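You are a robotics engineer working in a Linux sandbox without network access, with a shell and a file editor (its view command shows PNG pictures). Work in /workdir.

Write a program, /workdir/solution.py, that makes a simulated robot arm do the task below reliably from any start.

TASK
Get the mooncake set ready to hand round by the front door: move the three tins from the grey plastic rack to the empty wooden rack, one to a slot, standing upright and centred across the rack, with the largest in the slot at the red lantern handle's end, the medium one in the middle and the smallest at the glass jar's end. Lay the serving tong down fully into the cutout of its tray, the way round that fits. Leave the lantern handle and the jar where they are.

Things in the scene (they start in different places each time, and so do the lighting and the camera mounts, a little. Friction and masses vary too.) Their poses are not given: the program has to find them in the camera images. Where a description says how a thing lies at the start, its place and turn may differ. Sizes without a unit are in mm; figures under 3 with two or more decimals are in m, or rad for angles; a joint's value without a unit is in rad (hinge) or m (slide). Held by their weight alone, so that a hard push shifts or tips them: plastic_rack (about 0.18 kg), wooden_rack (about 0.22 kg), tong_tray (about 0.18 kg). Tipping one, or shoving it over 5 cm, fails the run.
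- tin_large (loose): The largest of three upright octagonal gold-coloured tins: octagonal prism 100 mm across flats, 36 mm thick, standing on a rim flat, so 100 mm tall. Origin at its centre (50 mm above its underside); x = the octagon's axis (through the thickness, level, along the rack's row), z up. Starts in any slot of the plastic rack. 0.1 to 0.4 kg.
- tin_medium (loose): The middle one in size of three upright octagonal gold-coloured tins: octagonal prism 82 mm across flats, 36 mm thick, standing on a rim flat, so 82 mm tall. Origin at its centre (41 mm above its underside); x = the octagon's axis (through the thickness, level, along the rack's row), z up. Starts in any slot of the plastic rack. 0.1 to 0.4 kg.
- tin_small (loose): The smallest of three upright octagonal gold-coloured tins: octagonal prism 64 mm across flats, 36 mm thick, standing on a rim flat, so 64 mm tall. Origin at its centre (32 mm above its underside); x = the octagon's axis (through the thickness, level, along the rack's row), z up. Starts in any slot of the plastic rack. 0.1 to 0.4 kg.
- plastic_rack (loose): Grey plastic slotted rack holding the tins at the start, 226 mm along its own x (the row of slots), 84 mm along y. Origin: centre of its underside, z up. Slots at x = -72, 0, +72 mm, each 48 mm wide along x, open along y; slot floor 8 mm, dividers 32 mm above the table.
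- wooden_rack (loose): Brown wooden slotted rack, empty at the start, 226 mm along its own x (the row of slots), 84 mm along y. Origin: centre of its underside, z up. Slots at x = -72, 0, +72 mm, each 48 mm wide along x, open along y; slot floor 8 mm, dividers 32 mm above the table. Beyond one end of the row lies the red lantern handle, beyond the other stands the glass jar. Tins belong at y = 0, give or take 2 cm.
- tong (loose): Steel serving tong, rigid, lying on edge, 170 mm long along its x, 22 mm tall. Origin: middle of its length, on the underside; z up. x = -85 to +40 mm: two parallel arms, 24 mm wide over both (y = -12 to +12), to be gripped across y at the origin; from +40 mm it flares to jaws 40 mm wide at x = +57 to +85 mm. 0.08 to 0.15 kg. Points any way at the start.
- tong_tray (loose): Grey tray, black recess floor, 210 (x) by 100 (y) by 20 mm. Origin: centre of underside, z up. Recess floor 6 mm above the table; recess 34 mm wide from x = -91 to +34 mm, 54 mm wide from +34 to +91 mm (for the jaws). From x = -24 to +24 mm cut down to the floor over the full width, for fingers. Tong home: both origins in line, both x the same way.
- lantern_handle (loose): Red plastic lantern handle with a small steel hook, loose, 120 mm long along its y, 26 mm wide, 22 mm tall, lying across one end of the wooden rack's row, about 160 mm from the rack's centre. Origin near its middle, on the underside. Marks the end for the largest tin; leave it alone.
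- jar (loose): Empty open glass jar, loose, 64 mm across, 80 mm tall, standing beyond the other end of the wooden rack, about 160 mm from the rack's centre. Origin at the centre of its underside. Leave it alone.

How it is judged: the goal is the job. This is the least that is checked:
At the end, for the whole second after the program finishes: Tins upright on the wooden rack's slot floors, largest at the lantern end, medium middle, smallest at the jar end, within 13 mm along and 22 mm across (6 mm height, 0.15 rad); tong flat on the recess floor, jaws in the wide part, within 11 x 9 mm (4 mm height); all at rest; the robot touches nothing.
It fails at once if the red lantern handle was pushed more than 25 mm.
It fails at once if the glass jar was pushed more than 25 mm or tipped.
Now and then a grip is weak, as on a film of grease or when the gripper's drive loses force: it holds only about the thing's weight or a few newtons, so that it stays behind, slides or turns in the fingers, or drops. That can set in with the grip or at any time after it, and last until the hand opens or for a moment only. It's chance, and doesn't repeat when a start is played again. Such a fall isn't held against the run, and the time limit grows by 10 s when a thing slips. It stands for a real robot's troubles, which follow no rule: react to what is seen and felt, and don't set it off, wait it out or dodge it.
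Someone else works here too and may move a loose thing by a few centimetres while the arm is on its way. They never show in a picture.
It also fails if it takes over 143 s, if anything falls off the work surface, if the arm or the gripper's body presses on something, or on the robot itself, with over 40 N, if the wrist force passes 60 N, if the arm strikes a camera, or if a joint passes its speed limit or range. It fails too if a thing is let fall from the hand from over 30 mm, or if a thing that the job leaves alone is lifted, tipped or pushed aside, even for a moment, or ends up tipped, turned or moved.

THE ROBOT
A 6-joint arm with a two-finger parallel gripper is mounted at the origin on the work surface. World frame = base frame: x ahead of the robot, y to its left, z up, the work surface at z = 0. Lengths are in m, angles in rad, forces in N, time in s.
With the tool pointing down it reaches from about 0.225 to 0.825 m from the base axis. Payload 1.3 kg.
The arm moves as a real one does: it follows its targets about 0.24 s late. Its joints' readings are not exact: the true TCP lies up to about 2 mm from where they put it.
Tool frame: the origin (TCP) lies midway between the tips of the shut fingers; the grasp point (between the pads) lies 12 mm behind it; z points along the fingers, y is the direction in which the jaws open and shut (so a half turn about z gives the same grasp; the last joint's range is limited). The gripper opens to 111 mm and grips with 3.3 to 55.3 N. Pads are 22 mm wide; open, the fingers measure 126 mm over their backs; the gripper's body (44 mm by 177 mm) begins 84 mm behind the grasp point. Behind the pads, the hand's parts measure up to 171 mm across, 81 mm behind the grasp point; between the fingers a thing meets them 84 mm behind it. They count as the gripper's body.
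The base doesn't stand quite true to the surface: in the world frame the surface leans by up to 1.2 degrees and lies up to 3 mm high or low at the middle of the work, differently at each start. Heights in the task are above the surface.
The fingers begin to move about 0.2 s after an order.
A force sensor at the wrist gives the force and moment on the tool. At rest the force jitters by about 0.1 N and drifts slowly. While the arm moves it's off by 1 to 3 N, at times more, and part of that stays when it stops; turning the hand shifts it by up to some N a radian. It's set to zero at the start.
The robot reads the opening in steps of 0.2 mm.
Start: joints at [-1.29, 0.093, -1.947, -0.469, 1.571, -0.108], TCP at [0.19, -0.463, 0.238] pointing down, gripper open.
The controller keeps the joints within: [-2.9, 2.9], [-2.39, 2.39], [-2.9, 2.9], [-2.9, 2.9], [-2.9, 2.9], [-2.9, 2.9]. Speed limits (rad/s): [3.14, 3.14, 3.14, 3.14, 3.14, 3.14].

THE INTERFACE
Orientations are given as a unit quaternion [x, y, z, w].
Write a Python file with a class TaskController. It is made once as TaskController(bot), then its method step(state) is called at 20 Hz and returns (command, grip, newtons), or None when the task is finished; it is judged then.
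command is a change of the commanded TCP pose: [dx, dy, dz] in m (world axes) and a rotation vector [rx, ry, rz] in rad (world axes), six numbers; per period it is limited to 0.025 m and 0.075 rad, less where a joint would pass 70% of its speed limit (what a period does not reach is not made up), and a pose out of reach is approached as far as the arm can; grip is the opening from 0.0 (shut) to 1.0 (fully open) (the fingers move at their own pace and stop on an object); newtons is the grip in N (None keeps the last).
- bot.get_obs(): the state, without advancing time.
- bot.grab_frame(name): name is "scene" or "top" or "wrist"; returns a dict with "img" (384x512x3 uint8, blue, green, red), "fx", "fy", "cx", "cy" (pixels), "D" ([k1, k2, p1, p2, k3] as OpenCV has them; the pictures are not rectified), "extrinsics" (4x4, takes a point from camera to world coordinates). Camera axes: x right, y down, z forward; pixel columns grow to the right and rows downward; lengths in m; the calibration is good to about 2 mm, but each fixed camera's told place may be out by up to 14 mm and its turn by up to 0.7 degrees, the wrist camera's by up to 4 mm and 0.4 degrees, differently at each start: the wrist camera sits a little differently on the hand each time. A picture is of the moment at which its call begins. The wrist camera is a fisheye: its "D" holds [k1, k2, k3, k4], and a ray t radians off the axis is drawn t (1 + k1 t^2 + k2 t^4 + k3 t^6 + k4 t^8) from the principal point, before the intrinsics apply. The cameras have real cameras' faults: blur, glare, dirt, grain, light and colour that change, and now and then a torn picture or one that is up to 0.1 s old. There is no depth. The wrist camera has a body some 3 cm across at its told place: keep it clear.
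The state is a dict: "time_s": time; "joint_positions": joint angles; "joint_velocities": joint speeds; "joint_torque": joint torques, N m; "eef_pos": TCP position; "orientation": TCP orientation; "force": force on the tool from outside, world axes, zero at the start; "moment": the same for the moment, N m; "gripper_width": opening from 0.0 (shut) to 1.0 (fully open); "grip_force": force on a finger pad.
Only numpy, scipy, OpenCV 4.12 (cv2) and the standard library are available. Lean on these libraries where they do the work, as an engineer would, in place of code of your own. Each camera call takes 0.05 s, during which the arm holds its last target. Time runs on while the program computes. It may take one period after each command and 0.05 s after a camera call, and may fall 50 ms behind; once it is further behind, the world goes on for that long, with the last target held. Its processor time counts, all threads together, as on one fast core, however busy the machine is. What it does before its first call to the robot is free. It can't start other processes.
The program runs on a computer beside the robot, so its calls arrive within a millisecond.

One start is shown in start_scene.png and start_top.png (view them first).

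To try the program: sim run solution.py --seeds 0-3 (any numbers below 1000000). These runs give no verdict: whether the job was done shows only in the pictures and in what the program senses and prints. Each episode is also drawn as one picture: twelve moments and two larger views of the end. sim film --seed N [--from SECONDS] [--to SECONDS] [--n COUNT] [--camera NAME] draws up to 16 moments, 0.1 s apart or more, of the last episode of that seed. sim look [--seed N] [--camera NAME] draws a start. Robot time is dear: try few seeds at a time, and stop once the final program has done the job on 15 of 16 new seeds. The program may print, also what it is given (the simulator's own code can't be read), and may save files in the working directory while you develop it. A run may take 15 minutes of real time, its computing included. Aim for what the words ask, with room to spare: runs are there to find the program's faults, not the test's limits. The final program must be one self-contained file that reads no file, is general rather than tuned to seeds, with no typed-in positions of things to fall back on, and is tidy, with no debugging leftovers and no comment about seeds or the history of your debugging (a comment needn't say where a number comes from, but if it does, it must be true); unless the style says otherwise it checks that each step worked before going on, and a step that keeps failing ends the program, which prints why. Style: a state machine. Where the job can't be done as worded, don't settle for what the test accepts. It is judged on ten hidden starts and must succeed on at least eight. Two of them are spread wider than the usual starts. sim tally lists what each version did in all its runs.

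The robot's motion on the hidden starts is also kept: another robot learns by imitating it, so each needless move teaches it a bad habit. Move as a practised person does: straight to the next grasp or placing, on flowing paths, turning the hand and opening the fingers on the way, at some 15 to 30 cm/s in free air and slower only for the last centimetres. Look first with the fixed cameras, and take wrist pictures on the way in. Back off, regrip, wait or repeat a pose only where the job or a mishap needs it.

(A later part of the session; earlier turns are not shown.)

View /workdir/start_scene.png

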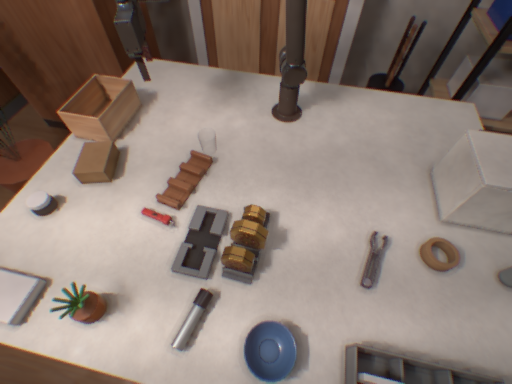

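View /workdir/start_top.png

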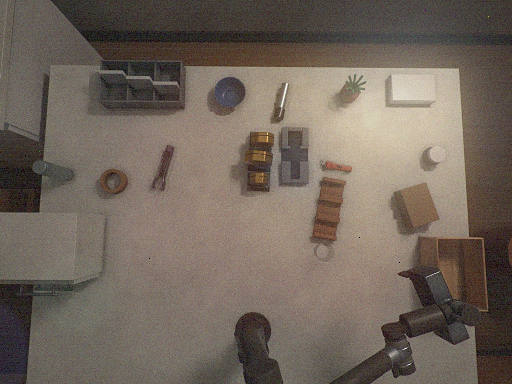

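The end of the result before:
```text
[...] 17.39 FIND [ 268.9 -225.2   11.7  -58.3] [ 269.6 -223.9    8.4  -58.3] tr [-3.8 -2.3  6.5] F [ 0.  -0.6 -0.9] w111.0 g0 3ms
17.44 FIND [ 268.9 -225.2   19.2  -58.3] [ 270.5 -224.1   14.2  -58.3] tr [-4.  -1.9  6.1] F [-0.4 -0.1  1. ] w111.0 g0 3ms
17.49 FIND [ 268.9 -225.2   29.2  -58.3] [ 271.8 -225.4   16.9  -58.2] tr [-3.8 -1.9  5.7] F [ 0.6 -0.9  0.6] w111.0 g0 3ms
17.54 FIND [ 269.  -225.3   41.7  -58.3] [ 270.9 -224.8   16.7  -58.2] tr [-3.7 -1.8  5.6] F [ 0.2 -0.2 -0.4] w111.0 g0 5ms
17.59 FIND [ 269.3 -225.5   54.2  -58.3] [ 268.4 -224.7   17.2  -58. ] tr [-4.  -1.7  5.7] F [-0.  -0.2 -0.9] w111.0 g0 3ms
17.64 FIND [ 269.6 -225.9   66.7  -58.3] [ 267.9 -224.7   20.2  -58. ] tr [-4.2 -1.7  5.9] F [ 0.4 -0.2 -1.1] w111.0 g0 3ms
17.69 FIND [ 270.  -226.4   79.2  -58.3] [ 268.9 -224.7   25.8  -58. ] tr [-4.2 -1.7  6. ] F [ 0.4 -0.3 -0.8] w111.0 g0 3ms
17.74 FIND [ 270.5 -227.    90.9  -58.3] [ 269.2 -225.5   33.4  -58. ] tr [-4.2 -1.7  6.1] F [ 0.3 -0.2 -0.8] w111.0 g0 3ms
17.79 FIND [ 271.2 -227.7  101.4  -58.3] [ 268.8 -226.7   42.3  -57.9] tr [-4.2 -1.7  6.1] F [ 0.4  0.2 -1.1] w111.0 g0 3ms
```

View /workdir/pics/a.png

```bash
cd /workdir && ls pics | tail -20; sim tally | tail -30; python3 -m pyflakes --version; python3 dev/tr.py 7 6.5 13.6 | awk 'NR%4==0' | cut -c1-160
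```

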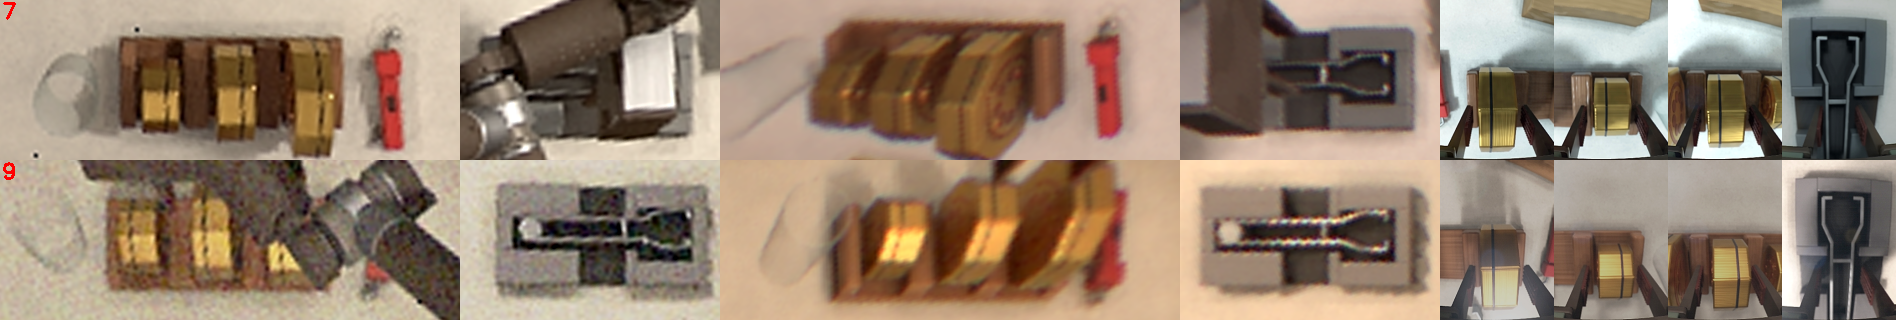

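```text
film_25_1.png
film_62_2.png
film_66_3.png
film_66_4.png
film_66_5.png
film_66_6.png
film_70_0.png
film_70_46.png
film_70_48.png
film_70_49.png
film_72_7.png
film_72_9.png
look_1.png
look_2.png
look_3.png
look_4.png
m_scene0.png
m_scene1.png
m_top0.png
m_top1.png
version 1, dev/grab.py: 60 runs, on seeds 0-59; peak wrist force 2 N, highest fall 0 mm, largest shift of a thing to be left alone 0 mm
version 2, dev/survey.py: 1 runs, on seeds 1; peak wrist force 3 N, highest fall 0 mm, largest shift of a thing to be left alone 0 mm
version 3, dev/logged.py: 1 runs, on seeds 2; peak wrist force 18 N, highest fall 0 mm, largest shift of a thing to be left alone 5 mm
version 4, dev/logged.py: 4 runs, on seeds 3-6; peak wrist force 14 N, highest fall 0 mm, largest shift of a thing to be left alone 8 mm
version 5, dev/logged.py: 4 runs, on seeds 0,46,48-49; peak wrist force 24 N, highest fall 0 mm, largest shift of a thing to be left alone 11 mm
version 6, dev/logged.py: 2 runs, on seeds 7,9; peak wrist force 11 N, highest fall 101 mm, largest shift of a thing to be left alone 4 mm
The program as it stands hasn't run.
4.1.0 Python 3.13.15 on Linux
6.67 FIND [ 535.  -375.4  188.1  -86.3] [ 535.5 -382.9  188.5  -85.4] tr [-3.4 -5.   5.6] F [-0.1 -0.2  0.6] w58.1 g0 3ms
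7.29 REACH [ 520.8 -364.8  188.1  -82.4] [ 536.  -374.1  190.5  -86.1] tr [-2.5 -3.9  7.6] F [ 0.2 -0.4  0.3] w58.1 g0 124ms
7.54 REACH [ 496.5 -347.9  186.8  -75.7] [ 528.1 -365.5  189.1  -83.5] tr [-2.5 -3.7  7.6] F [-0.2 -0.3  0.2] w58.1 g0 3ms
      7.74 fit REACH large tin [ 438.8 -306.5   14.7  -67.6] q 0.38 96ms
7.89 REACH [ 454.2 -318.9  149.9  -63.6] [ 490.2 -343.7  182.3  -73.5] tr [-2.4 -3.3  7.7] F [ 0.2 -0.2  0.5] w75.2 g0 34ms
8.14 REACH [ 443.  -311.2  126.   -60.2] [ 463.3 -325.8  160.3  -66. ] tr [-2.5 -3.4  7.8] F [-0.4  0.2 -0.2] w109.3 g0 4ms
      8.34 fit REACH large tin [ 438.1 -307.5   13.1  -64.2] q 0.39 20ms
8.49 REACH [ 436.2 -306.9   78.5  -58.1] [ 442.7 -310.9  124.5  -59.8] tr [-2.6 -3.5 11.2] F [-0.2  0.2  0.5] w111.0 g0 26ms
8.74 REACH [ 436.2 -307.1   47.4  -57.6] [ 437.7 -307.6   87.5  -58.6] tr [-2.5 -3.5 10.3] F [ 0.2 -0.4 -0.3] w111.0 g0 3ms
      8.94 fit REACH large tin [ 437.4 -307.5    8.   -60.5] q 0.35 103ms
9.09 REACH [ 436.7 -307.2   21.2  -57.7] [ 434.6 -309.6   41.   -58.1] tr [-3.4 -4.9  9. ] F [-0.3 -0.  -0.3] w111.0 g0 121ms
9.34 REACH [ 436.5 -307.1   54.   -57.8] [ 436.3 -306.9   23.4  -57.8] tr [-3.5 -4.9  8.5] F [ 0.1 -0.4 -0.2] w111.0 g0 4ms
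      9.54 fit REACH large tin [ 437.2 -300.7   -0.9  -67. ] q 0.29 95ms
9.69 REACH [ 434.1 -300.8   79.4  -59.1] [ 435.6 -300.7   57.5  -57.9] tr [-4.3 -2.3  4.8] F [ 0.2 -0.   0.5] w111.0 g0 87ms
9.94 REACH [ 434.5 -303.7   65.8  -58.5] [ 435.2 -299.2   75.8  -58.6] tr [-3.8 -0.8  2.8] F [ 0.3 -0.4  0.1] w111.0 g0 3ms
      10.14 fit REACH large tin [ 437.6 -307.7    8.1  -61.9] q 0.36 19ms
10.29 REACH [ 435.5 -306.    28.3  -58. ] [ 437.6 -308.1   71.7  -58.4] tr [-1.6 -3.1  8.1] F [-0.4  0.3  1. ] w111.0 g0 37ms
10.54 REACH [ 436.1 -306.1   13.   -58. ] [ 434.  -308.9   40.8  -58.4] tr [-2.4 -4.6  8.7] F [-0.2 -0.8  0.8] w111.0 g0 2ms
      10.74 fit REACH large tin [ 436.8 -306.6    9.2  -61.3] q 0.26 116ms
10.89 REACH [ 435.7 -305.9   72.5  -57.9] [ 435.4 -305.1   19.   -58. ] tr [-3.1 -4.2  7.8] F [ 0.6 -0.8  0.8] w111.0 g0 95ms
11.14 REACH [ 434.9 -305.3   94.2  -57.5] [ 434.4 -303.2   49.2  -57.9] tr [-4.3 -2.6  5. ] F [-0.3 -0.1 -0.6] w111.0 g0 5ms
      11.34 fit REACH large tin [ 436.2 -306.2    5.2  -52.9] q 0.30 96ms
11.49 REACH [ 436.3 -304.1   86.8  -58. ] [ 435.8 -303.4   84.3  -57.4] tr [-3.5 -1.4  3.1] F [ 0.2  0.  -0.1] w111.0 g0 37ms
11.74 REACH [ 436.4 -303.9   59.3  -57.7] [ 438.9 -308.4   91.8  -57.8] tr [-2.9 -3.   5.2] F [ 0.  -0.8  0.9] w111.0 g0 3ms
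      11.94 fit REACH large tin [ 437.8 -308.2    8.4  -51.2] q 0.32 20ms
12.09 REACH [ 436.6 -304.3   47.5  -57.6] [ 438.4 -306.5   59.   -57.7] tr [-0.9 -5.2 11.5] F [-0.2  0.2 -0.4] w111.0 g0 151ms
12.34 REACH [ 437.8 -304.6   75.6  -57.8] [ 436.8 -304.5   44.2  -57.6] tr [-1.  -5.3 11.7] F [ 0.8 -0.7  1.1] w111.0 g0 3ms
      12.54 fit REACH large tin [ 436.8 -303.     1.6  -55. ] q 0.30 115ms
12.69 REACH [ 437.  -301.1   51.9  -58.7] [ 436.3 -303.    72.3  -57.7] tr [-3.  -3.2  6.6] F [-0.2 -0.   0.7] w111.0 g0 38ms
12.94 REACH [ 436.7 -303.1   25.9  -57.9] [ 442.4 -305.    70.8  -58.3] tr [-1.2 -4.3  9.5] F [ 0.4 -0.6  1.5] w111.0 g0 3ms
      13.14 fit REACH large tin [ 436.6 -304.5    3.2  -58.1] q 0.29 76ms
13.34 REACH [ 435.6 -304.4    3.6  -57.4] [ 437.2 -302.8   19.3  -57.7] tr [ 0.9 -4.3 12.4] F [ 0.7 -0.9 -0.4] w111.0 g0 2ms
13.54 GRIP [ 435.4 -304.5    1.6  -57.4] [ 433.5 -303.5    4.3  -57.6] tr [-0.3 -3.9 10.7] F [ 0.  -0.5 -0.6] w111.0 g0 1ms
```

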